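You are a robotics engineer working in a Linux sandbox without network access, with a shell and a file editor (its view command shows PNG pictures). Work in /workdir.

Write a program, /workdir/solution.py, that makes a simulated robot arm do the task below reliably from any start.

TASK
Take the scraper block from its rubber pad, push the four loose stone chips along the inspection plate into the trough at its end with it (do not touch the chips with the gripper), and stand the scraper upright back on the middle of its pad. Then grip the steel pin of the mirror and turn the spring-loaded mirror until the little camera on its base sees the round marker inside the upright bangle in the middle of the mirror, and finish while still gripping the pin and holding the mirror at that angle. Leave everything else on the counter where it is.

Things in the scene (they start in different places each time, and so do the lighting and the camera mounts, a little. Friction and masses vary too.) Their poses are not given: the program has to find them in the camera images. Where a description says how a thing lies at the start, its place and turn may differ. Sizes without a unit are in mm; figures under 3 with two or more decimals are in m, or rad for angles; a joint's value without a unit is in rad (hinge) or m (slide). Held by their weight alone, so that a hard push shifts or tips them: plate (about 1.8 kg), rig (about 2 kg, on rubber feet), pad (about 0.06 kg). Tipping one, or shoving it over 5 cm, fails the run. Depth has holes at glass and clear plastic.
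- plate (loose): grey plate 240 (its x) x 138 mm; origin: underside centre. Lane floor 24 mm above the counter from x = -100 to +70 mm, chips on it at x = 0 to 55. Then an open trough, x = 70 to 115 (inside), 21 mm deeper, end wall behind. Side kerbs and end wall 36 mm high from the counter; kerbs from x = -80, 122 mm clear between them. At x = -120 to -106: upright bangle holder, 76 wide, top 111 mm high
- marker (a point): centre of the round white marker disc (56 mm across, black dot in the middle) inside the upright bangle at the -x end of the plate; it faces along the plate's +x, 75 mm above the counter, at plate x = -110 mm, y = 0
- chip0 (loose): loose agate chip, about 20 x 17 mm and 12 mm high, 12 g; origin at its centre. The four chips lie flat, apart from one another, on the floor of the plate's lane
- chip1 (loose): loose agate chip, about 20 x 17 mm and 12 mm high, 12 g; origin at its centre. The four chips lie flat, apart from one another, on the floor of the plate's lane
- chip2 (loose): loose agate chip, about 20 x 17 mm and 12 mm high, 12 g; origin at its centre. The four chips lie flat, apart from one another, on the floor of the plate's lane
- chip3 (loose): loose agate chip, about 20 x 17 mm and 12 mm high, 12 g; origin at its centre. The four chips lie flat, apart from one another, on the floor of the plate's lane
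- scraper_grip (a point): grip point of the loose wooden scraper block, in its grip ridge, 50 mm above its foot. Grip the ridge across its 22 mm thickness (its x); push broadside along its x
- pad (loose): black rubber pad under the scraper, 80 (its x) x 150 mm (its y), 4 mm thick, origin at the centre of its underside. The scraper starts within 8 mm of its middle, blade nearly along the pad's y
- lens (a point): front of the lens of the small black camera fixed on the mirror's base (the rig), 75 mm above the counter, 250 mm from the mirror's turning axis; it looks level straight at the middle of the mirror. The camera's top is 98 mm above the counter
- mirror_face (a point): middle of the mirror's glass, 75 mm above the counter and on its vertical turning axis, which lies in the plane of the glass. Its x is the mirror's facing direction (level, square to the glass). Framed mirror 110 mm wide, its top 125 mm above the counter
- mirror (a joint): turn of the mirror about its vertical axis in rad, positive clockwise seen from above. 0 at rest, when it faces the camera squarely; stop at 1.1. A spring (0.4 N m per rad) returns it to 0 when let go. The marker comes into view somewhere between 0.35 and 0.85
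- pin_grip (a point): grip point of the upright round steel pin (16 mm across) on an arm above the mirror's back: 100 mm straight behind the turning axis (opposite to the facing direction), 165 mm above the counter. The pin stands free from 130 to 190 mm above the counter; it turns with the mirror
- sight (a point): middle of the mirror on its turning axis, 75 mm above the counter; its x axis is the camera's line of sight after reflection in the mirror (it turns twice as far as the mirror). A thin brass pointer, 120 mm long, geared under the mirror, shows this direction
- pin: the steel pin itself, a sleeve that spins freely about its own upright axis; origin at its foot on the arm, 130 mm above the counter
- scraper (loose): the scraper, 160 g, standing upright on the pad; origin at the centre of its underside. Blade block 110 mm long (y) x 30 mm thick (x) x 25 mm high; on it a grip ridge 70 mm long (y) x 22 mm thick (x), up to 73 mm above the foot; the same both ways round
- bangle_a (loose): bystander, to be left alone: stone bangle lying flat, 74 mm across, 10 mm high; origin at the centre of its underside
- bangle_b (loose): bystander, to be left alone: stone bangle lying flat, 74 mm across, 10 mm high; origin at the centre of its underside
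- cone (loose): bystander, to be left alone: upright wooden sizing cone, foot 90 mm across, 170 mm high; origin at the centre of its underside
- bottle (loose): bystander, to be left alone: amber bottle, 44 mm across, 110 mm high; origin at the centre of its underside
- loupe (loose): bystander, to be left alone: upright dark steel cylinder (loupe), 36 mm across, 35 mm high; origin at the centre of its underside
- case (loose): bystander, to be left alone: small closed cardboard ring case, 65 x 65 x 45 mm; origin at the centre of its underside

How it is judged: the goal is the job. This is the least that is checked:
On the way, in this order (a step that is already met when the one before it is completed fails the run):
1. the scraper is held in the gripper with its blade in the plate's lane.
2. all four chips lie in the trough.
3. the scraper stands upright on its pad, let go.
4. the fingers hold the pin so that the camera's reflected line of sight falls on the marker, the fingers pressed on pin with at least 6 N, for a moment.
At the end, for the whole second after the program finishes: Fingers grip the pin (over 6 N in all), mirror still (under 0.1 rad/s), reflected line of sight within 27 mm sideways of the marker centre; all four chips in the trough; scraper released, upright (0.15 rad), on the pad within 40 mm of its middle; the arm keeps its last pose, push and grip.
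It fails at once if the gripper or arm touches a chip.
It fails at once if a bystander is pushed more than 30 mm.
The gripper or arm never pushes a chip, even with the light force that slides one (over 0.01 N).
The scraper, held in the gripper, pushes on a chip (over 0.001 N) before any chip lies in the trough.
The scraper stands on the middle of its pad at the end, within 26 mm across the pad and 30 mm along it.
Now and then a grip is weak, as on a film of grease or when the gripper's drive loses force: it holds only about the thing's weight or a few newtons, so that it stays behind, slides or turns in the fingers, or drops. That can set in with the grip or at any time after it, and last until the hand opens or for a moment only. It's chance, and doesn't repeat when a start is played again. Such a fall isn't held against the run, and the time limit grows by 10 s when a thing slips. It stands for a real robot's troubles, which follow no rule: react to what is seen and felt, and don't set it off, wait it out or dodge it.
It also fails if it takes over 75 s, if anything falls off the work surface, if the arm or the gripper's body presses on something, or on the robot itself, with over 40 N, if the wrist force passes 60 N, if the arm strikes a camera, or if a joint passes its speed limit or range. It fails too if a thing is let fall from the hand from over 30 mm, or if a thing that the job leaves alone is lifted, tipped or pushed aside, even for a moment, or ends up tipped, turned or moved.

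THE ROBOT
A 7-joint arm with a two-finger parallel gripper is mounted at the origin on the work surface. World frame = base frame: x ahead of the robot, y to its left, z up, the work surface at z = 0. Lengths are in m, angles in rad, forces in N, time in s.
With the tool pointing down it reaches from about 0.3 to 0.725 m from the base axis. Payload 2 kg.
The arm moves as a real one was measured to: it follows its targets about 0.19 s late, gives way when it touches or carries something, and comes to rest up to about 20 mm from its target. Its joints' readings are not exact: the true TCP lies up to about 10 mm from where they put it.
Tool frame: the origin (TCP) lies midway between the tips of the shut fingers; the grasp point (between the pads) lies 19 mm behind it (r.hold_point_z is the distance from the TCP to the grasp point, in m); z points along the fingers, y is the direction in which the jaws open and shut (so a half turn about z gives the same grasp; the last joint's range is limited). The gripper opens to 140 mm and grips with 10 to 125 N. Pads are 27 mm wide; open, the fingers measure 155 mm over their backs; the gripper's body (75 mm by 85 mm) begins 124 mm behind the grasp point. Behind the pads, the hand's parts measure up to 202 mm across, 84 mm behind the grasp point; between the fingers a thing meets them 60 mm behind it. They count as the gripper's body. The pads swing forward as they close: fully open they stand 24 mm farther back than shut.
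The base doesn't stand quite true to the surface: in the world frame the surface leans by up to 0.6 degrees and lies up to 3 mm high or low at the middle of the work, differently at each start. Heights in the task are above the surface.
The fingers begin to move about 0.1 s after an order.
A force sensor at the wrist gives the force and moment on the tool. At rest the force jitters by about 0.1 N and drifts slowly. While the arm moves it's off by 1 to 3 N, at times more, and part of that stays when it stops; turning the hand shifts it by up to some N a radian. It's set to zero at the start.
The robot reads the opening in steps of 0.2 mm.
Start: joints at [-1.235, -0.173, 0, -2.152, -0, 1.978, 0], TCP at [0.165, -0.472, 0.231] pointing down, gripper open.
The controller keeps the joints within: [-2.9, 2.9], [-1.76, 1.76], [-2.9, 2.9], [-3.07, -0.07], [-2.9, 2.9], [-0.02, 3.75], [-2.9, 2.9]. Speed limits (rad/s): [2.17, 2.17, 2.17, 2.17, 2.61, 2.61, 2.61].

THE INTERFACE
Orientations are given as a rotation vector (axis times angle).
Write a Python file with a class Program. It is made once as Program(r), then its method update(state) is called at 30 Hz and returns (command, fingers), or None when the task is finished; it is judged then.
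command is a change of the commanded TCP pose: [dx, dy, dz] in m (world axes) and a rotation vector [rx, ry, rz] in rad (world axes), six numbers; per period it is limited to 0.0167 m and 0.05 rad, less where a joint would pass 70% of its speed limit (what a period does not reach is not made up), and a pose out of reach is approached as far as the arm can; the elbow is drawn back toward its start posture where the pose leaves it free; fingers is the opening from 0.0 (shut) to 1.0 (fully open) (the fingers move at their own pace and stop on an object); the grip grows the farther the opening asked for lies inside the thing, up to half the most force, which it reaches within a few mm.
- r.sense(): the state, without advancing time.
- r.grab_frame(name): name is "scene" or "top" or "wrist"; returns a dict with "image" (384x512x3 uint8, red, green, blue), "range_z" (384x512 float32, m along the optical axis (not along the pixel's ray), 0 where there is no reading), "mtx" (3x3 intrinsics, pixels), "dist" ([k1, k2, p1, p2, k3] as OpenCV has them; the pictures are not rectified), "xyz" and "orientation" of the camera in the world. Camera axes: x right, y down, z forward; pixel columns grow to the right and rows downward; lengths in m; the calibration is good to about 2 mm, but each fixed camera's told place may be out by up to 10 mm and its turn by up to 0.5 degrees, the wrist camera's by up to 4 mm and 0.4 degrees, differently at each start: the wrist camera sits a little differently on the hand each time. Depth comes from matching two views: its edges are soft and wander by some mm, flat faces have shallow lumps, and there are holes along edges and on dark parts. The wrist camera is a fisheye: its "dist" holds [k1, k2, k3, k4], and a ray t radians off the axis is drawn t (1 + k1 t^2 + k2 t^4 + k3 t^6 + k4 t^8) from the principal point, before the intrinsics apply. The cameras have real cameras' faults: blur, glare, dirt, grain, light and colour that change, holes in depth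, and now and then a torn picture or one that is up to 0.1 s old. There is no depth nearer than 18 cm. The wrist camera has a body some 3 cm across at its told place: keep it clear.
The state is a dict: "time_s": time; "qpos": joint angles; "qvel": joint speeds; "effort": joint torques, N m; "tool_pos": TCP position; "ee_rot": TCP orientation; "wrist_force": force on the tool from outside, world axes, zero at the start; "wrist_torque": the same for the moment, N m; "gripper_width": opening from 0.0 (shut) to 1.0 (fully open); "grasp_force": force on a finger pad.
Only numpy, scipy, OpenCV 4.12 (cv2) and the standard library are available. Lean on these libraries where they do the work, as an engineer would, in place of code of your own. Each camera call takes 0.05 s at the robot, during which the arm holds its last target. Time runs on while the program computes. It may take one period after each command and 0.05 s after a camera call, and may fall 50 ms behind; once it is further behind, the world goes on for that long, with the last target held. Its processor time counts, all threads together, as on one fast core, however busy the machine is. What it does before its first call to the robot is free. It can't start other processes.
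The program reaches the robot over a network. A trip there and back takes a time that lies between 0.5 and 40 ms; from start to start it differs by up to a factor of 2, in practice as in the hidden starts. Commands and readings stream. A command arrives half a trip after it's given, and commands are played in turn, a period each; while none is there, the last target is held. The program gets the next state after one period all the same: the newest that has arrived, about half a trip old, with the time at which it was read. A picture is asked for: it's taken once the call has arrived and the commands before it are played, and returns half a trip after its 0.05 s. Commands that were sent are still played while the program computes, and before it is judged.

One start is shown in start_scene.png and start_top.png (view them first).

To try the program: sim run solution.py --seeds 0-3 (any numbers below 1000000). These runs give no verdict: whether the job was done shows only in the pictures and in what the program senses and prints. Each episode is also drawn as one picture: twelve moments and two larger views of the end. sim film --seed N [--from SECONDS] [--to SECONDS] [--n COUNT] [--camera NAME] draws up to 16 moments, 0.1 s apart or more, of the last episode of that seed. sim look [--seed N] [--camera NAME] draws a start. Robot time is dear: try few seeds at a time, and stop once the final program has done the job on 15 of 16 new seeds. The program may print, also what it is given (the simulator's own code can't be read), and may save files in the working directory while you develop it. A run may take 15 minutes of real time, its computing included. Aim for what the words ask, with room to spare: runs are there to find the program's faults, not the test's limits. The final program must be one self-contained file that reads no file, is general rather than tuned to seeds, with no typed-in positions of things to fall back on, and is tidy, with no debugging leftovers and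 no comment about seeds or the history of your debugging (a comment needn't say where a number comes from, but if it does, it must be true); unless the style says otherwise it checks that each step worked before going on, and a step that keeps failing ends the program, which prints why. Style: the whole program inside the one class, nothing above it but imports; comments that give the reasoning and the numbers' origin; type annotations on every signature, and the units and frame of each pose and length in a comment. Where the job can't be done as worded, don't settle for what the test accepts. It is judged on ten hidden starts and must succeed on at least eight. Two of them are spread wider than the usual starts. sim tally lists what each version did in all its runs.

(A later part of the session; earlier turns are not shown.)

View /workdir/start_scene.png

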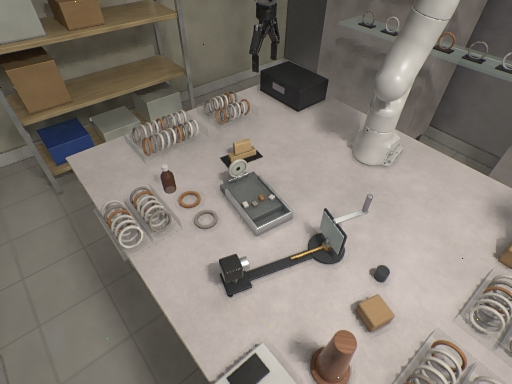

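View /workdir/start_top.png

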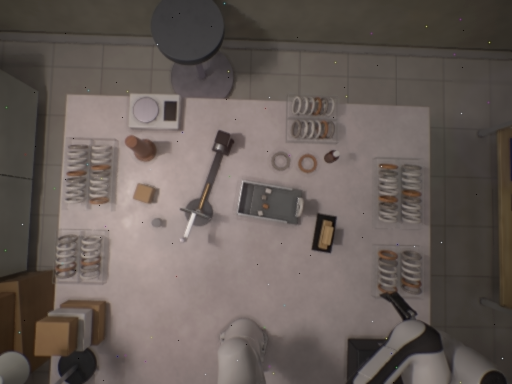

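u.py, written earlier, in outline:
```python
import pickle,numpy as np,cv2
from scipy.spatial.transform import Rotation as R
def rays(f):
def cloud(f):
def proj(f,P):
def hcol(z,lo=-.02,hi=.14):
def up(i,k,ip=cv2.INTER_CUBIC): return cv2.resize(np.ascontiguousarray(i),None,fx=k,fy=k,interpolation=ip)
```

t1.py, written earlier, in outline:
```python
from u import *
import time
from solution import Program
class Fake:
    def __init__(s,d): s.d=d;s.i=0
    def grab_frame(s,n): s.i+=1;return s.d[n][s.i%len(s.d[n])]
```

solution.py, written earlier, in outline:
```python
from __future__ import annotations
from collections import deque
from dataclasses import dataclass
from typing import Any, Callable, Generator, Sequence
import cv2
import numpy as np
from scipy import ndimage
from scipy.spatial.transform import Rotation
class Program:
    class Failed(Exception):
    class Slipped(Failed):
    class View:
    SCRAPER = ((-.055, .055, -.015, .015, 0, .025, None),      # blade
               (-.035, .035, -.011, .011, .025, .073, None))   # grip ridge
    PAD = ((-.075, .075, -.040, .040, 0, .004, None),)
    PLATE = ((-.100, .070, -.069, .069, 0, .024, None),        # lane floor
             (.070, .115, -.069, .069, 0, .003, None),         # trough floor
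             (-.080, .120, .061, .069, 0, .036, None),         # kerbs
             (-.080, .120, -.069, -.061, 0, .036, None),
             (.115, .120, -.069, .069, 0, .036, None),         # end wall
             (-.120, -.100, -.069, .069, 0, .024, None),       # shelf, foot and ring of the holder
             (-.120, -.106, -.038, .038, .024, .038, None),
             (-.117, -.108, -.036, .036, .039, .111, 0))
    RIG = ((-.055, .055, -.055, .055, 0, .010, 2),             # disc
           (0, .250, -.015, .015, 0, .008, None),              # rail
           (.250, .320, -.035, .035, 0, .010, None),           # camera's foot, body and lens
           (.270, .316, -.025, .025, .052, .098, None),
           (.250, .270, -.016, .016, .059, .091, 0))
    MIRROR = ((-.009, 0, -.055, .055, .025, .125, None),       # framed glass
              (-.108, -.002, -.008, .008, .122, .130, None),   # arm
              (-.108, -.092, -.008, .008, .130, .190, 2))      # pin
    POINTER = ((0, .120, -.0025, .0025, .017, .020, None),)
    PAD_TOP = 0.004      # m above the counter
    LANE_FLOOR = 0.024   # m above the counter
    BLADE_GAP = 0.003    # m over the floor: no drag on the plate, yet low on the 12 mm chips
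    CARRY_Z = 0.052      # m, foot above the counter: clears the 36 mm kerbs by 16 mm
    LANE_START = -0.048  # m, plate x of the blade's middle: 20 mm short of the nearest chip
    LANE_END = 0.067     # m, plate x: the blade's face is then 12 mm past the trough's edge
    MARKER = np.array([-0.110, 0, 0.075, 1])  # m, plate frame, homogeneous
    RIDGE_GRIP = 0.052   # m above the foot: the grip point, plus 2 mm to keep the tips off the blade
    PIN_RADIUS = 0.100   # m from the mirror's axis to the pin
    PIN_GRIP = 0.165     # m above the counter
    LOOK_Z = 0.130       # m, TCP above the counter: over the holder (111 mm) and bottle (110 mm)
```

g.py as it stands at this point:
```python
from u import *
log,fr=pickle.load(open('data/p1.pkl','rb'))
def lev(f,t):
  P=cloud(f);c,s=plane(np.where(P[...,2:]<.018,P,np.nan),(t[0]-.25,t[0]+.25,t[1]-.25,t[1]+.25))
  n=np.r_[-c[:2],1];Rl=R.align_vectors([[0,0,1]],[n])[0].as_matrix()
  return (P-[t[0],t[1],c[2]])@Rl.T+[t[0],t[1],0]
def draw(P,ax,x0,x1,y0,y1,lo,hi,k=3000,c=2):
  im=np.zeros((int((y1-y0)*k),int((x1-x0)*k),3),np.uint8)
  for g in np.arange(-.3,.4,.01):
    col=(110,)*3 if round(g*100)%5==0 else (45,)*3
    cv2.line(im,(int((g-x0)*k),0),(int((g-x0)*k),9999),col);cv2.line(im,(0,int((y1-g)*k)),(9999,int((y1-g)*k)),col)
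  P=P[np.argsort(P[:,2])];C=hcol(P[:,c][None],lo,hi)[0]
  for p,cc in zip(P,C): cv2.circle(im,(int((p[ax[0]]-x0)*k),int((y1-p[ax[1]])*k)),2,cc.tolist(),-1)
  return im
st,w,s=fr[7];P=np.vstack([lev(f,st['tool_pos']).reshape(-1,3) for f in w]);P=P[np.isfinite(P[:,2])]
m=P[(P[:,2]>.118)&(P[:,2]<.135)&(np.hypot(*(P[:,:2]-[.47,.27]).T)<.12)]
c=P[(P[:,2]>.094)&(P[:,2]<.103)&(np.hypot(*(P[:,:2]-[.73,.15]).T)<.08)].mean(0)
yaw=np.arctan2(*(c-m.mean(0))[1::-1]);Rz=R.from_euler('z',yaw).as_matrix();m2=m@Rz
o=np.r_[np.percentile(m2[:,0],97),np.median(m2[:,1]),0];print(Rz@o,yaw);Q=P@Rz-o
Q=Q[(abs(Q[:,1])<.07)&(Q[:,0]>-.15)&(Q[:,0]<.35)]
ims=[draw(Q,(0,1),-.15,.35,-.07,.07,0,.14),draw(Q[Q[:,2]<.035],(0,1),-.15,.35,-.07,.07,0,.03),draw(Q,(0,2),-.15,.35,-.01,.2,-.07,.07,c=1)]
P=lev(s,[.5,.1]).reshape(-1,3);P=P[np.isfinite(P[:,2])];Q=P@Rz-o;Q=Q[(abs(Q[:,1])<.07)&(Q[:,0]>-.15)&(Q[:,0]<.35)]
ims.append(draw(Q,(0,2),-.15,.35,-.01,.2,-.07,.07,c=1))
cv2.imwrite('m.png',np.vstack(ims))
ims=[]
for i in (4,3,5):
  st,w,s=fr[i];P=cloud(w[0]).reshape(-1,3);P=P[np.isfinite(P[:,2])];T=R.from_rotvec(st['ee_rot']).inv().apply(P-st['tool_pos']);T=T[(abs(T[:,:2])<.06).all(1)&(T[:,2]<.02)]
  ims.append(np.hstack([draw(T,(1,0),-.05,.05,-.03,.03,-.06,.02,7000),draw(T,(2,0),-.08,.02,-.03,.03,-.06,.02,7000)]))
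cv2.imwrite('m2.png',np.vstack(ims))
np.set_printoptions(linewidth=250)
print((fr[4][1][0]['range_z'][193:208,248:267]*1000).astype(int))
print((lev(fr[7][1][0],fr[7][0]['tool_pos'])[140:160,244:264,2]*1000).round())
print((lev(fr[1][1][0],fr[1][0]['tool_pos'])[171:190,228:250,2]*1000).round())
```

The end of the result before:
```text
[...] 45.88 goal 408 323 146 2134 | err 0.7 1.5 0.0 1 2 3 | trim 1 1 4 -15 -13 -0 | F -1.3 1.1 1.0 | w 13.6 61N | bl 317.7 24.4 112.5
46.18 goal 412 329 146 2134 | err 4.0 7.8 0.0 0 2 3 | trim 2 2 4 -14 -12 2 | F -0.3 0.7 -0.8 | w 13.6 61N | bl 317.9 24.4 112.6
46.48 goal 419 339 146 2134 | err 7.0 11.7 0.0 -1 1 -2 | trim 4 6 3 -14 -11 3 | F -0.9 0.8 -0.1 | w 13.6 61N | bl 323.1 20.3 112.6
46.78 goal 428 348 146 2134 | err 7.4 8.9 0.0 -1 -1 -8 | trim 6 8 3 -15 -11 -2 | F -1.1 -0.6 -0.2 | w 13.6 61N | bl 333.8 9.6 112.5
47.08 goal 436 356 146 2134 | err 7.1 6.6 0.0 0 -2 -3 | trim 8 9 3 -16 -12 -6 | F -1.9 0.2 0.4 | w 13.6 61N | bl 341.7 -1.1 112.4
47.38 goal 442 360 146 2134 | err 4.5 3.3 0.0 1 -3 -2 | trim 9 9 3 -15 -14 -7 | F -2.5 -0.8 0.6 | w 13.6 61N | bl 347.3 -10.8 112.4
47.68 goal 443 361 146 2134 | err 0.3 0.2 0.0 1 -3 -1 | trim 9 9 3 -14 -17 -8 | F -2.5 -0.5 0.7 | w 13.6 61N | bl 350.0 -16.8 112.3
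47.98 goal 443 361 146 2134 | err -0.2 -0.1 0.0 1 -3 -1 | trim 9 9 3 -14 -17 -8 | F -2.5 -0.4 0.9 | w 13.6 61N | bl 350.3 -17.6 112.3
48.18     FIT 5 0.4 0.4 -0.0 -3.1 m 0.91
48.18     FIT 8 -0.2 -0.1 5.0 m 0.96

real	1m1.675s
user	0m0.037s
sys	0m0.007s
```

```bash
cd /workdir; sed -i 's/np.linalg.inv(s.plate)@s._hand()@s.in_hand))/np.linalg.inv(s.plate)@s._hand()@s.in_hand)); st["sent"]=s.sent/' wrap.txt
cat > idn.py <<'E'
from u import *
from solution import Program
DH=[(0,.333,0),(0,0,-np.pi/2),(0,.316,np.pi/2),(.0825,0,np.pi/2),(-.0825,.384,-np.pi/2),(0,0,np.pi/2),(.088,0,np.pi/2)]
def frames(q):
    T=np.eye(4);o=[]
    for (a,d,al),t in zip(DH,q):
        c,s,ca,sa=np.cos(t),np.sin(t),np.cos(al),np.sin(al)
        T=T@np.array([[c,-s,0,a],[s*ca,c*ca,-sa,-d*sa],[s*sa,c*sa,ca,d*ca],[0,0,0,1]]);o.append(T)
    return o
def jac(q,p): return np.array([np.r_[np.cross(T[:3,2],p-T[:3,3]),T[:3,2]] for T in frames(q)]).T
def plot(rows,fn,W=1800,H=200):
    im=np.full((H*len(rows),W,3),255,np.uint8)
    for i,(t,ys,lim) in enumerate(rows):
        X=lambda t_:(t_-t[0])/(t[-1]-t[0])*W
        for s in range(int(t[0])+1,int(t[-1])+1): cv2.line(im,(int(X(s)),i*H),(int(X(s)),i*H+H),(225,)*3);cv2.putText(im,str(s),(int(X(s)),i*H+H-3),0,.35,(0,0,0))
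        cv2.line(im,(0,i*H+H//2),(W,i*H+H//2),(180,)*3);cv2.line(im,(0,i*H),(W,i*H),(0,)*3);cv2.putText(im,str(lim),(2,i*H+14),0,.5,(0,0,0))
        for y,c in zip(ys,[(0,0,220),(0,160,0),(220,0,0),(0,0,0)]): cv2.polylines(im,[np.int32(np.c_[X(t),i*H+H/2*(1-np.clip(y/lim,-1,1))])],False,c,1,cv2.LINE_AA)
    cv2.imwrite(fn,im)
if __name__=='__main__':
    log,_=pickle.load(open('data/p1.pkl','rb'))
    A=[dict(log[i][0],sent=Program._matrix(log[i+1][1],R.from_rotvec(log[i+1][2]))@Program._pose(roll=np.pi)) for i in range(len(log)-1)]
    L,F,M=pickle.load(open('data/run1.pkl','rb'));it=iter(F)
    class K:
        hold_point_z=.0188
        def grab_frame(s,n): return next(it)[2]
    p=Program(K());B=[]
    for l in L: p.update(l[0]);B.append(dict(l[0],sent=p.sent))
    pickle.dump([A,B],open('data/id.pkl','wb'))
    print(np.linalg.inv(frames(A[200]['qpos'])[-1])@Program._matrix(A[200]['tool_pos'],R.from_rotvec(A[200]['ee_rot'])))
    for D,fn,n in((A,'m.png',slice(0,470)),(B,'m2.png',slice(200,680))):
        D=D[n];t=np.array([s['time_s'] for s in D]);qv=np.array([s['qvel'] for s in D])
        dq=np.array([np.linalg.pinv(jac(s['qpos'],s['tool_pos']))@Program._difference(s['sent'],Program._matrix(s['tool_pos'],R.from_rotvec(s['ee_rot']))@Program._pose(roll=np.pi)) for s in D])
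        plot([(t,[dq[:,j],.2*qv[:,j],dq[:,j]-.2*qv[:,j]],.06) for j in range(7)],fn)
E
python3 idn.py
```

View /workdir/m.png

View /workdir/pics/film_10_1.png

```text
 25.9 s  chips seen by area: 0.0 in the lane, 3.9 in the trough
 35.2 s  the hand has bumped into something; trying again
 48.3 s  holding the mirror at 0.534 rad, -2 mm off the marker
[[ 1.      0.      0.      0.    ]
 [-0.      1.     -0.     -0.    ]
 [-0.      0.      1.      0.3509]
 [ 0.      0.      0.      1.    ]]
```

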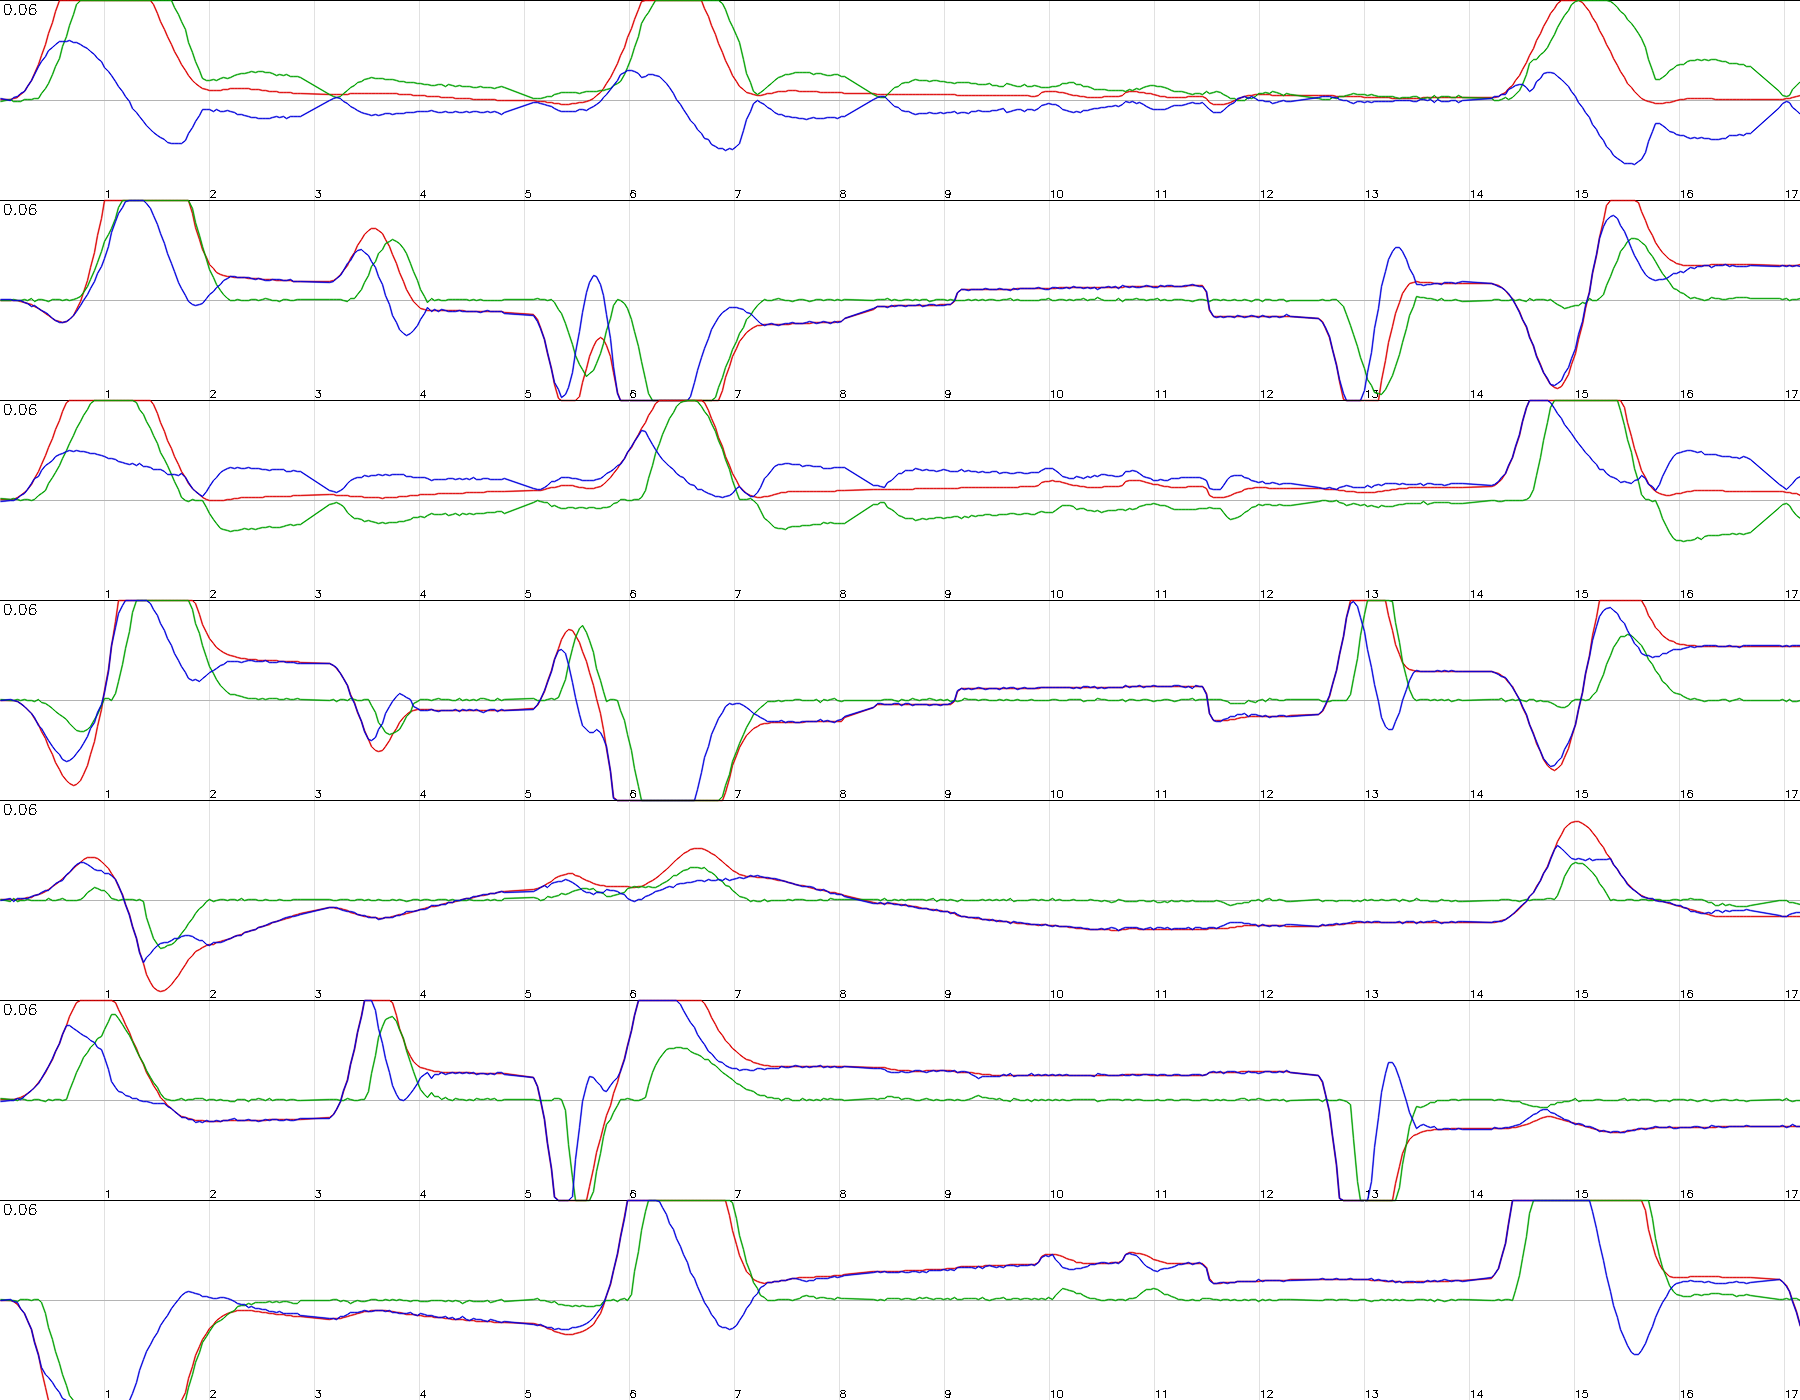

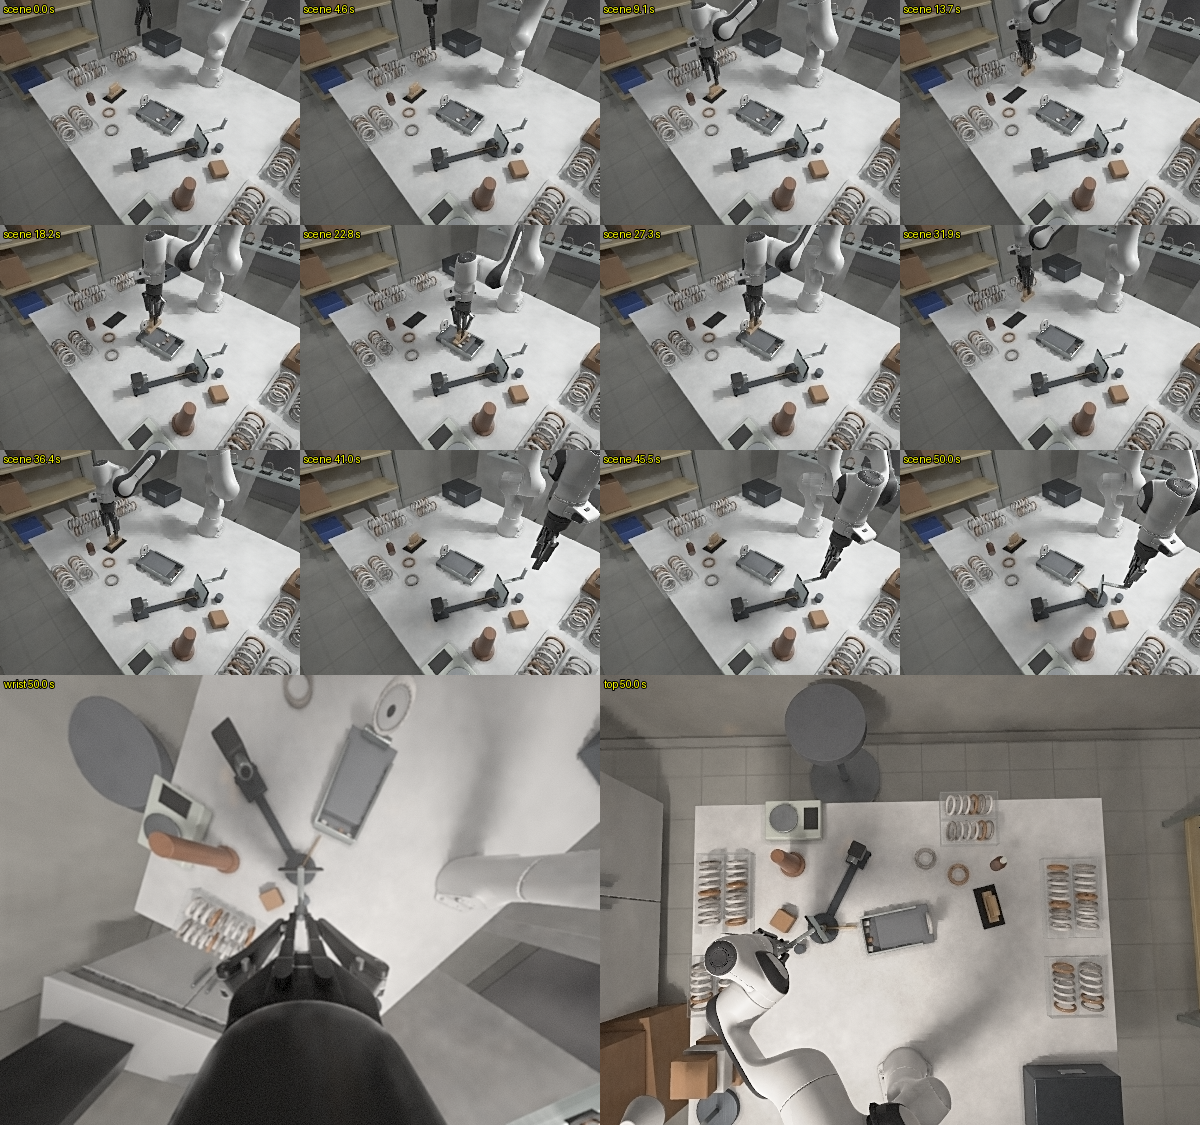

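```bash
cd /workdir; cat > arm.py <<'E'
from idn import *
Q0=np.array([-1.235,-.173,0,-2.152,0,1.978,0]);FL=np.diag([1,-1,-1,1.])
MS=[4.97,.647,3.228,3.588,1.226,1.667,.735+1.3];COM=np.array([[.004,.002,-.05],[-.003,-.029,.003],[.027,.039,-.066],[-.053,.104,.027],[-.012,.041,-.038],[.06,-.014,-.01],[0,0,.14]]);IN=[.02,.015,.025,.022,.02,.004,.008]
def kin(q):
    F=np.array(frames(q));Z=F[:,:3,2];O=F[:,:3,3];T=F[-1].copy();T[:3,3]+=.3509*Z[-1]
    J=lambda p:np.vstack([np.cross(Z,p-O).T,Z.T])
    return T,J,F
def dyn(q):
    T,J,F=kin(q);M=np.zeros((7,7))
    for i in range(7):
        j=J(F[i,:3,:3]@COM[i]+F[i,:3,3]);j[:,i+1:]=0;M+=MS[i]*j[:3].T@j[:3]+IN[i]*j[3:].T@j[3:]
    Jf=J(F[-1,:3,3]+.107*F[-1,:3,2]);return M,Jf[:3].T@Jf[:3],Jf[3:].T@Jf[3:],J(T[:3,3])
def ik(qd,sent,k):
    for it in range(2):
        T,J,_=kin(qd);J=J(T[:3,3]);P=np.linalg.pinv(J);qd=qd+P@Program._difference(sent,T@FL)+(it==0)*k*(np.eye(7)-P@J)@(Q0-qd)
    return qd
P0=np.r_[40,30,50,25,35,25,10, 4,6,5,5,3,2,1, 750,15,37,2, .5,1,.6,1,.6,.5,.3, .3,.1, .04]
def step(P,q,v,z,qf,qd,d,T=1/30):
    M,A,B,_=d;I=np.eye(7);n=max(1,round(T*120));h=T/n
    K=P[:,:7,None]*I+P[:,14,None,None]*A+P[:,15,None,None]*B;D=P[:,7:14,None]*I+P[:,16,None,None]*A+P[:,17,None,None]*B
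    M=M+P[:,[25]*4+[26]*3,None]*I;S=M+h*D+h*h*K
    for _ in range(n):
        qf=qf+(qd-qf)*(1-np.exp(-h/P[:,27:28]))
        b=M@v[...,None]+h*K@(qf-q)[...,None]
        for it in range(3): v=np.linalg.solve(S+(h*P[:,18:25]/np.hypot(v,.001))[...,None]*I,b)[...,0]
        q=q+h*v
    return q,v,z,qf
if __name__=='__main__':
    DS=pickle.load(open('data/id.pkl','rb'))
    def qds(D,k):
        q=D[0]['qpos'];o=[]
        for s in D: q=ik(q,s['sent'],k);o.append(q)
        return np.array(o)
    sc={k:np.std(qds(DS[0],k)[:-6,2]-np.array([s['qpos'][2] for s in DS[0]])[6:]) for k in(.01,.015,.02,.025,.03,.04,.05)};k=min(sc,key=sc.get);print(sc)
    pre=[(D,qds(D,k),[dyn(s['qpos']) for s in D]) for D in DS]
    def res(X,dl):
        P=P0*np.exp(X);o=[]
        for D,QD,DY in pre:
            q=np.tile(D[0]['qpos'],(len(P),1));v=q*0;qf=q
            for i in range(len(D)-1):
                T=min(D[i+1]['time_s']-D[i]['time_s'],.6)
                if T>1e-3: q,v,_,qf=step(P,q,v,0,qf,QD[max(i-dl,0)],DY[i],min(T,.042) if T<.05 else 1/30)
                if T>=.05: q,v,_,qf=step(P,q,v,0,qf,QD[i],DY[i],T-1/30)
                o.append((q-D[i+1]['qpos'])@DY[i+1][3].T*[1e3,1e3,1e3,200,200,200])
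        return np.stack(o,1)
    dl=1;x=np.zeros(len(P0))
    for it in range(12):
        r=res(np.vstack([x,x+.02*np.eye(len(x))]),dl);print(it,r[0].std(0));r=r.reshape(len(r),-1);J=(r[1:]-r[0]).T/.02
        x+=np.clip(-np.linalg.solve(J.T@J+130*np.eye(len(x)),J.T@r[0]+30*x),-.5,.5)
    print(P0*np.exp(x));pickle.dump((P0*np.exp(x),k),open('data/arm.pkl','wb'))
E
time OMP_NUM_THREADS=1 python3 arm.py
```

```text
{0.01: np.float64(0.2530779067872746), 0.015: np.float64(0.25118239835746087), 0.02: np.float64(0.2501693223132092), 0.025: np.float64(0.2495641137808174), 0.03: np.float64(0.24917167754074568), 0.04: np.float64(0.24870797682610613), 0.05: np.float64(0.24845250028757646)}
0 [ 9.3584 10.8687 21.0524  6.9872  4.914   4.2573]
1 [ 6.4987  7.6928 20.0873  6.8202  4.7994  2.7844]
2 [ 4.9821  4.5545 19.2692  6.7829  4.9103  1.6091]
3 [ 7.5508  5.0674 18.9795  6.6986  5.2103  1.4575]
4 [ 7.5255  5.1885 18.8996  6.4885  5.023   1.679 ]
5 [ 5.8856  4.5204 18.8837  6.5892  5.133   1.4824]
6 [ 5.2466  4.3981 18.8919  6.4717  4.9707  1.4943]
7 [ 5.1797  4.3982 18.9115  6.5565  5.101   1.6219]
8 [ 5.0946  4.6051 18.9345  6.3719  4.9127  1.8279]
9 [ 5.1247  4.5529 18.9229  6.4952  5.0623  1.8338]
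10 [ 5.0954  4.5526 18.939   6.363   4.9744  1.9682]
11 [ 5.1488  4.4837 18.9098  6.4745  5.0775  1.8271]
[  4.6007  74.3215  11.146   13.8475  70.3755  14.5223  41.4203   1.3945  23.7007   0.1251   0.0844  12.872    1.0493   5.4167 354.9957   1.3933  42.5356   0.9623
   0.4742   0.0279   0.2183   2.3714   0.6676   0.5737   0.5003   0.1483   0.1341   0.0662]

real	0m10.887s
user	0m10.740s
sys	0m0.068s
```

```bash
cd /workdir; sed -i 's/@(Q0-qd)/@((Q0-qd)*[0,0,1,0,0,0,0])/; s/for k in(.01,.015,.02,.025,.03,.04,.05)/for k in(.02,.03,.035,.04,.045,.05,.06,.08,.1)/' arm.py;  OMP_NUM_THREADS=1 python3 arm.py; python3 -c "
from u import *
for s in pickle.load(open('data/id.pkl','rb'))[0][::25]: print(s['time_s'],s['qpos'])"
```

```text
{0.02: np.float64(0.009503728267950278), 0.03: np.float64(0.016562971671446866), 0.035: np.float64(0.022956158833177417), 0.04: np.float64(0.02879466185323093), 0.045: np.float64(0.03407044667315375), 0.05: np.float64(0.03883210596797609), 0.06: np.float64(0.0470168499690427), 0.08: np.float64(0.0592464691273523), 0.1: np.float64(0.06769739053165204)}
0 [8.9969 9.6933 7.1381 1.3128 1.972  4.0891]
1 [3.4792 4.095  3.66   1.046  1.4171 1.9368]
2 [2.0324 2.3976 2.2938 0.9293 1.1963 1.1071]
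3 [2.294  2.4607 2.1709 0.8979 1.1555 1.0143]
4 [1.7847 1.9456 1.9208 0.9376 1.1545 0.6778]
5 [1.8115 1.9221 1.8979 0.9345 1.1183 0.6449]
6 [1.7748 1.9411 1.9152 0.9494 1.1321 0.6402]
7 [1.7974 1.9314 1.9066 0.9445 1.1113 0.6389]
8 [1.772  1.9498 1.9194 0.9556 1.1307 0.6378]
9 [1.7995 1.9345 1.9153 0.9483 1.1136 0.6373]
10 [1.7754 1.951  1.9117 0.9589 1.1287 0.6357]
11 [1.7969 1.9302 1.9037 0.9451 1.1114 0.6377]
[  3.8792  33.963   56.0348  11.8146  27.4163  21.7948   9.0158   1.327    5.9233   4.2526   3.0909   1.9572   1.6309   0.7449 372.8399  10.6793  23.2469   1.1435
   0.5957   1.2303   0.698    0.6263   0.6135   0.4391   0.2945   0.0392   0.0645   0.1162]
0.0 [-1.235  -0.1698  0.     -2.1575  0.      1.978  -0.    ]
0.9 [-1.1284 -0.1637  0.0808 -2.1871  0.0026  2.0046 -0.1356]
1.7333 [-0.7823  0.1491  0.2785 -1.9716 -0.0346  2.1083 -0.616 ]
2.5667 [-0.7068  0.2185  0.2303 -1.896  -0.0465  2.1083 -0.6866]
3.6417 [-0.6493  0.2389  0.1699 -1.9    -0.0465  2.126  -0.6906]
4.475 [-0.6081  0.2899  0.1261 -1.9226 -0.0465  2.193  -0.6927]
5.55 [-0.5813  0.2621  0.0974 -1.8934 -0.0379  2.1517 -0.7001]
6.3833 [-0.463   0.1068  0.1248 -2.0354 -0.0108  2.1152 -0.5779]
7.2167 [-0.2204 -0.1363  0.2676 -2.3514  0.0369  2.1979 -0.1928]
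8.05 [-0.164  -0.1369  0.207  -2.3546  0.0369  2.2002 -0.1885]
9.125 [-0.114  -0.1369  0.1573 -2.3549  0.0369  2.2023 -0.1845]
9.9583 [-0.0768 -0.1369  0.1205 -2.3549  0.0369  2.2041 -0.1818]
10.7917 [-0.0457 -0.1369  0.0957 -2.3549  0.0353  2.2041 -0.1734]
11.625 [-0.0208 -0.1369  0.0773 -2.3549  0.0319  2.2041 -0.1647]
12.7 [-0.0089 -0.1369  0.0552 -2.3576  0.0273  2.2041 -0.1647]
13.5333 [ 0.0005 -0.253   0.0433 -2.2174  0.0266  1.9779 -0.1647]
14.6083 [ 0.0183 -0.2523  0.038  -2.2174  0.0253  1.9734 -0.1367]
15.4417 [ 0.2308 -0.2434  0.3484 -2.1936  0.0622  1.9682  0.8183]
16.275 [ 0.3431 -0.1729  0.3259 -2.1285  0.0621  1.9682  1.0382]
17.35 [ 0.4316 -0.169   0.2444 -2.1285  0.0462  1.9682  1.0458]
18.1833 [ 0.5427 -0.1674  0.1374 -2.1285  0.0328  1.9682  0.2611]
19.0167 [ 0.6135 -0.1659  0.0666 -2.1285  0.0281  1.9682 -0.4425]
19.85 [ 0.6285 -0.1657  0.0526 -2.1285  0.0254  1.9682 -0.455 ]
20.925 [ 0.6513 -0.162   0.0303 -2.1285  0.0228  1.9682 -0.659 ]
21.7583 [ 0.7104 -0.1388 -0.0289 -2.1285  0.0186  1.9682 -1.7056]
22.5917 [ 0.7183 -0.1324 -0.0362 -2.1285  0.0174  1.9695 -1.9986]
```

```bash
cd /workdir; sed -i 's/for k in(.02,.03,.035,.04,.045,.05,.06,.08,.1)/for k in(.018,.02,.022,.024)/; s/dl=1;x/import sys;dl=int(sys.argv[1]);x/; s/+130\*np.eye/+400*np.eye/; s/+30\*x/+200*x/; s#data/arm.pkl#data/arm%d.pkl'"'"'%dl+'"'"'#' arm.py; for d in 1 2 3; do OMP_NUM_THREADS=1 python3 arm.py $d | tail -3 > o$d & done; wait; cat o1 o2 o3; rm o?
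```

```text
11 [1.7259 1.9415 1.9323 0.9304 1.1222 0.6412]
[  9.6645  34.4036  60.5157  19.5601  31.319   23.9568  10.3084   2.282    6.2661   5.3476   4.3804   2.4456   2.1562   0.8874 381.4641  11.7074  23.8539   1.3232
   0.7084   1.2168   0.7677   0.8545   0.6896   0.4674   0.3343   0.1257   0.077    0.1113]
11 [1.8029 1.9392 1.901  0.9358 1.1093 0.6317]
[ 10.8472  40.5327  65.8407  17.1044  33.3563  26.0162  11.2889   2.2385   7.6759   4.9401   4.4316   2.5306   2.2705   1.0346 428.961   13.8329  30.3056   1.6252
   0.8341   1.4883   0.9492   0.7464   0.7681   0.5481   0.386    0.1058   0.0571   0.0722]
11 [1.8013 1.9554 1.8752 0.9591 1.0974 0.6375]
[ 11.6755  31.8189  66.0917  20.9536  32.5535  24.4192  10.7404   2.3413   6.5983   4.8331   5.3424   2.8445   2.8774   1.1532 418.2249  13.1555  36.8791   1.7897
   0.8456   1.3269   0.9816   0.912    0.7521   0.5047   0.3696   0.1091   0.0535   0.0217]
```

```bash
cd /workdir; cat > tune.py <<'E'
from arm import *
import sys
from scipy.optimize import minimize
P,k=pickle.load(open('data/arm2.pkl','rb'));P=P[None]
SEQ=[([.55,-.3,.13,.2],0),([.55,-.32,.037,.2],.12),([.55,-.32,.085,.2],.2),([.42,-.33,.085,.2],.22),([.37,-.12,.085,0],.22),([.5,-.12,.08,0],.22),([.5,-.12,.06,0],.06),([.49,0,.06,0],.08),([.5,-.12,.063,0],.14),([.5,-.12,.085,0],.2)]
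def pose(g): return Program._pose(*g)
G=[];W=[];E=[]
for (a,_),(b,sp) in zip(SEQ,SEQ[1:]):
    a,b=np.array(a),np.array(b);l=np.linalg.norm((b-a)[:3]);T=max(np.pi/2*l/sp,np.pi*np.sqrt(l/2/.5))
    for t in np.arange(0,T+.7,1/30): G.append(pose(a+(b-a)*Program._ease(t/T)));W.append((pose(b),(b-a)[:3]/l,t-T))
q0=Q0.copy();q0[0]=-.5
for i in range(60): q0=ik(q0,G[0],.2)
def diff(a,b): m=a[:3,:3]@b[:3,:3].T;return np.r_[a[:3,3]-b[:3,3],(m[2,1]-m[1,2])/2,(m[0,2]-m[2,0])/2,(m[1,0]-m[0,1])/2]
def sh(a,d): T=a.copy();T[:3,3]+=d[:3];T[:3,:3]=cv2.Rodrigues(d[3:].copy())[0]@a[:3,:3];return T
def sim(x,mode,dl,fs=1):
    kp,ki,kd,al,ff,de=x[:6];PP=P.copy();PP[:,18:25]*=fs
    q=q0[None].copy();v=q*0;qf=q;QD=[q0]*4;e1=e2=G[0];I=np.zeros(6);last=I;s=np.zeros(7);o=[];H=[G[0]]*3
    for g,(b,u,t) in zip(G,W):
        d=dyn(q[0]);h=kin(q[0])[0]@FL;H.append(g)
        e1=sh(e1,al*diff(H[-4],e1));e2=sh(e2,al*diff(e1,e2));e=diff(e2,h);I=I+ki/30*e
        c=kp*e+I+kd*30*(e-last);last=e
        if mode:
            J=d[3];s=np.clip(s+np.linalg.pinv(J)@diff(g,H[-2])/de,-1,1)
            if mode==1: c=c+ff*J@np.linalg.solve(np.diag(P[0,:7])+P[0,14]*d[1]+P[0,15]*d[2],P[0,18:25]*s)
            else: c=c+ff*J@np.linalg.solve(np.diag(P[0,:7])+P[0,14]*d[1]+P[0,15]*d[2],P[0,18:25]*s*[0,1,0,1,0,1,0])
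        QD.append(ik(QD[-1],sh(g,c),k));q,v,_,qf=step(PP,q,v,0,qf,QD[-1-dl],d)
        r=(h[:3,3]-b[:3,3])*1e3;al_=r@u;o.append((np.linalg.norm(r-al_*u),max(al_,0),np.linalg.norm(r)*(t>.35),100*np.linalg.norm(diff(h,b)[3:5])))
    return np.array(o)
if __name__=='__main__':
    mode=int(sys.argv[1])
    def cost(y): return sum((sim(np.exp(y),mode,dl,fs)**2).mean(0)@[1,3,3,.5] for dl,fs in((2,1.15),(3,.85)))
    x0=np.array([.5,1.5,.05,.4,.7,.003]);print(mode,'old-like',sim([.6,2.5,0,.4,0,1],0,2).max(0))
    r=minimize(cost,np.log(x0),method='Nelder-Mead',options=dict(maxfev=150,initial_simplex=np.vstack([np.log(x0),np.log(x0)+np.diag([.5,.5,.6,-.2,.3,.6])])))
    x=np.exp(r.x);print(mode,x,r.fun)
    for dl in(1,2,3): o=sim(x,mode,dl);print(mode,dl,np.sqrt((o**2).mean(0)),o.max(0))
E
time (for m in 0 1 2; do OMP_NUM_THREADS=1 python3 tune.py $m > o$m & done; wait); cat o0 o1 o2; rm o?
```

```text
0 old-like [8.9088 9.6023 8.9225 2.46  ]
0 [0.9758 0.015  0.0866 0.3491 2.5488 0.0015] 14.199821106836328
0 1 [1.9429 0.     0.9433 0.8096] [5.2779 0.     3.3856 1.4711]
0 2 [1.9952 0.0618 0.7991 0.8125] [6.2114 0.7885 3.0119 1.5824]
0 3 [2.1725 0.4427 0.6883 0.7992] [7.3053 3.2476 5.0963 1.6575]
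1 old-like [8.9088 9.6023 8.9225 2.46  ]
1 [0.8408 0.5594 0.1301 0.2566 0.9411 0.0006] 5.109344950976409
1 1 [1.2255 0.0308 0.5508 0.2708] [3.6077 0.3953 2.6756 1.0228]
1 2 [1.1361 0.0333 0.4127 0.2899] [3.6181 0.3982 2.5718 1.0645]
1 3 [1.2887 0.3984 0.4734 0.325 ] [4.7069 2.4538 2.2055 1.0781]
2 old-like [8.9088 9.6023 8.9225 2.46  ]
2 [0.8082 0.5973 0.1537 0.2699 0.9166 0.0008] 7.312064214943118
2 1 [1.1745 0.047  0.7817 0.4931] [3.7743 0.4983 4.8306 1.4758]
2 2 [1.2152 0.063  0.6274 0.497 ] [3.5757 0.489  4.0127 1.6458]
2 3 [1.5686 0.4556 0.7381 0.5236] [4.6886 2.6668 2.7104 1.7718]

real	2m19.019s
user	6m45.461s
sys	0m0.167s
```

```bash
cd /workdir; python3 - <<'E'
s=open('tune.py').read()
s=s.replace("diff(g,H[-2])/de","(diff(g,H[-2])+x[6]*e)/de").replace("sh(g,c),k)","sh(g,c+[0,0,-.003*(len(o)>65),0,0,0]),k)").replace("x0=np.array([.5,1.5,.05,.4,.7,.003])","x0=np.array([.85,.6,.11,.28,.85,.001,float(sys.argv[2])])").replace("-.2,.3,.6]","-.2,-.2,.6,.8]")
open('tune.py','w').write(s)
E
for m in .002 .01 .04; do OMP_NUM_THREADS=1 python3 tune.py 1 $m > o$m & done; wait; cat o.*; rm o.*
python3 - <<'E'
from t1 import *
for i in range(8):
    p,d=start(i);p._survey();p.pad=p.scraper;p.scraper=p._facing_out(p.scraper)
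    r=p._route(p.scraper,p._in_lane(p.LANE_START));print(i,[(np.linalg.inv(p.plate)@T)[:3,3].round(3) for T in r])
    o=p._obstacles();ij=np.argwhere(o>0);q=p._apply(np.linalg.inv(p.plate),np.c_[ij*p.CELL+p.MAP_CENTRE-p.MAP_HALF,o[o>0]]);q=q[(abs(q[:,0]+.1)<.045)&(abs(q[:,1])<.07)];print('  ',q.min(0),q.max(0))
E
```

```text
1 old-like [8.7817 9.3589 8.9226 2.4336]
1 [0.7139 0.7584 0.1529 0.265  0.9653 0.0009 0.0026] 5.077785940235244
1 1 [1.3364 0.0189 0.61   0.2772] [3.8006 0.2508 2.6403 1.0843]
1 2 [1.1839 0.04   0.406  0.297 ] [3.5948 0.4236 2.1243 1.1391]
1 3 [1.3183 0.4595 0.5273 0.3384] [4.5244 3.165  3.1684 1.1412]
1 old-like [8.7817 9.3589 8.9226 2.4336]
1 [0.624  0.8193 0.1586 0.268  0.9596 0.0012 0.0059] 5.178087534962771
1 1 [1.3937 0.0182 0.6385 0.2853] [3.8426 0.234  2.7099 1.1497]
1 2 [1.2076 0.0433 0.3917 0.3041] [3.5408 0.4433 2.1075 1.2158]
1 3 [1.3192 0.4674 0.5032 0.3486] [4.4311 3.1405 2.3816 1.2154]
1 old-like [8.7817 9.3589 8.9226 2.4336]
1 [0.5686 1.0241 0.1739 0.2833 0.9788 0.0009 0.0146] 5.153436541866647
1 1 [1.322  0.0073 0.6627 0.2664] [3.5774 0.0899 2.7323 1.1347]
1 2 [1.1636 0.0632 0.3719 0.2831] [3.4528 0.5418 1.7455 1.1578]
1 3 [1.3797 0.6687 0.5988 0.3376] [4.4137 4.5557 2.4885 1.1219]
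0 [array([-0.199,  0.046,  0.052]), array([-0.199,  0.135,  0.052]), array([-0.048,  0.135,  0.052]), array([-0.048,  0.   ,  0.052])]
   [-0.1309 -0.0294  0.0528] [-0.1089  0.0389  0.1065]
1 [array([-0.339, -0.009,  0.052]), array([-0.339, -0.135,  0.052]), array([-0.048, -0.135,  0.052]), array([-0.048,  0.   ,  0.052])]
   [-0.1323 -0.0364  0.0521] [-0.1066  0.0347  0.11  ]
2 [array([-0.202, -0.052,  0.052]), array([-0.202, -0.135,  0.052]), array([-0.048, -0.135,  0.052]), array([-0.048,  0.   ,  0.052])]
   [-0.1381 -0.0366  0.0521] [-0.1054  0.0383  0.1079]
3 [array([-0.192, -0.116,  0.052]), array([-0.192, -0.135,  0.052]), array([-0.048, -0.135,  0.052]), array([-0.048, -0.   ,  0.052])]
   [-0.136  -0.036   0.0527] [-0.104   0.04    0.1098]
4 [array([-0.126, -0.185,  0.052]), array([-0.048, -0.135,  0.052]), array([-0.048,  0.   ,  0.052])]
   [-0.1314 -0.0327  0.0527] [-0.1031  0.0357  0.1111]
5 [array([-0.219,  0.113,  0.052]), array([-0.219,  0.135,  0.052]), array([-0.048,  0.135,  0.052]), array([-0.048,  0.   ,  0.052])]
   [-0.1428 -0.034   0.0521] [-0.1064  0.0417  0.1058]
6 [array([-0.218, -0.083,  0.087]), array([-0.218,  0.135,  0.087]), array([-0.048,  0.135,  0.087]), array([-0.048,  0.   ,  0.087])]
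   [-0.1362 -0.0347  0.0546] [-0.1093  0.0374  0.1045]
7 [array([-0.309, -0.007,  0.052]), array([-0.309,  0.135,  0.052]), array([-0.048,  0.135,  0.052]), array([-0.048,  0.   ,  0.052])]
   [-0.1391 -0.034   0.0538] [-0.1053  0.0348  0.1088]
```

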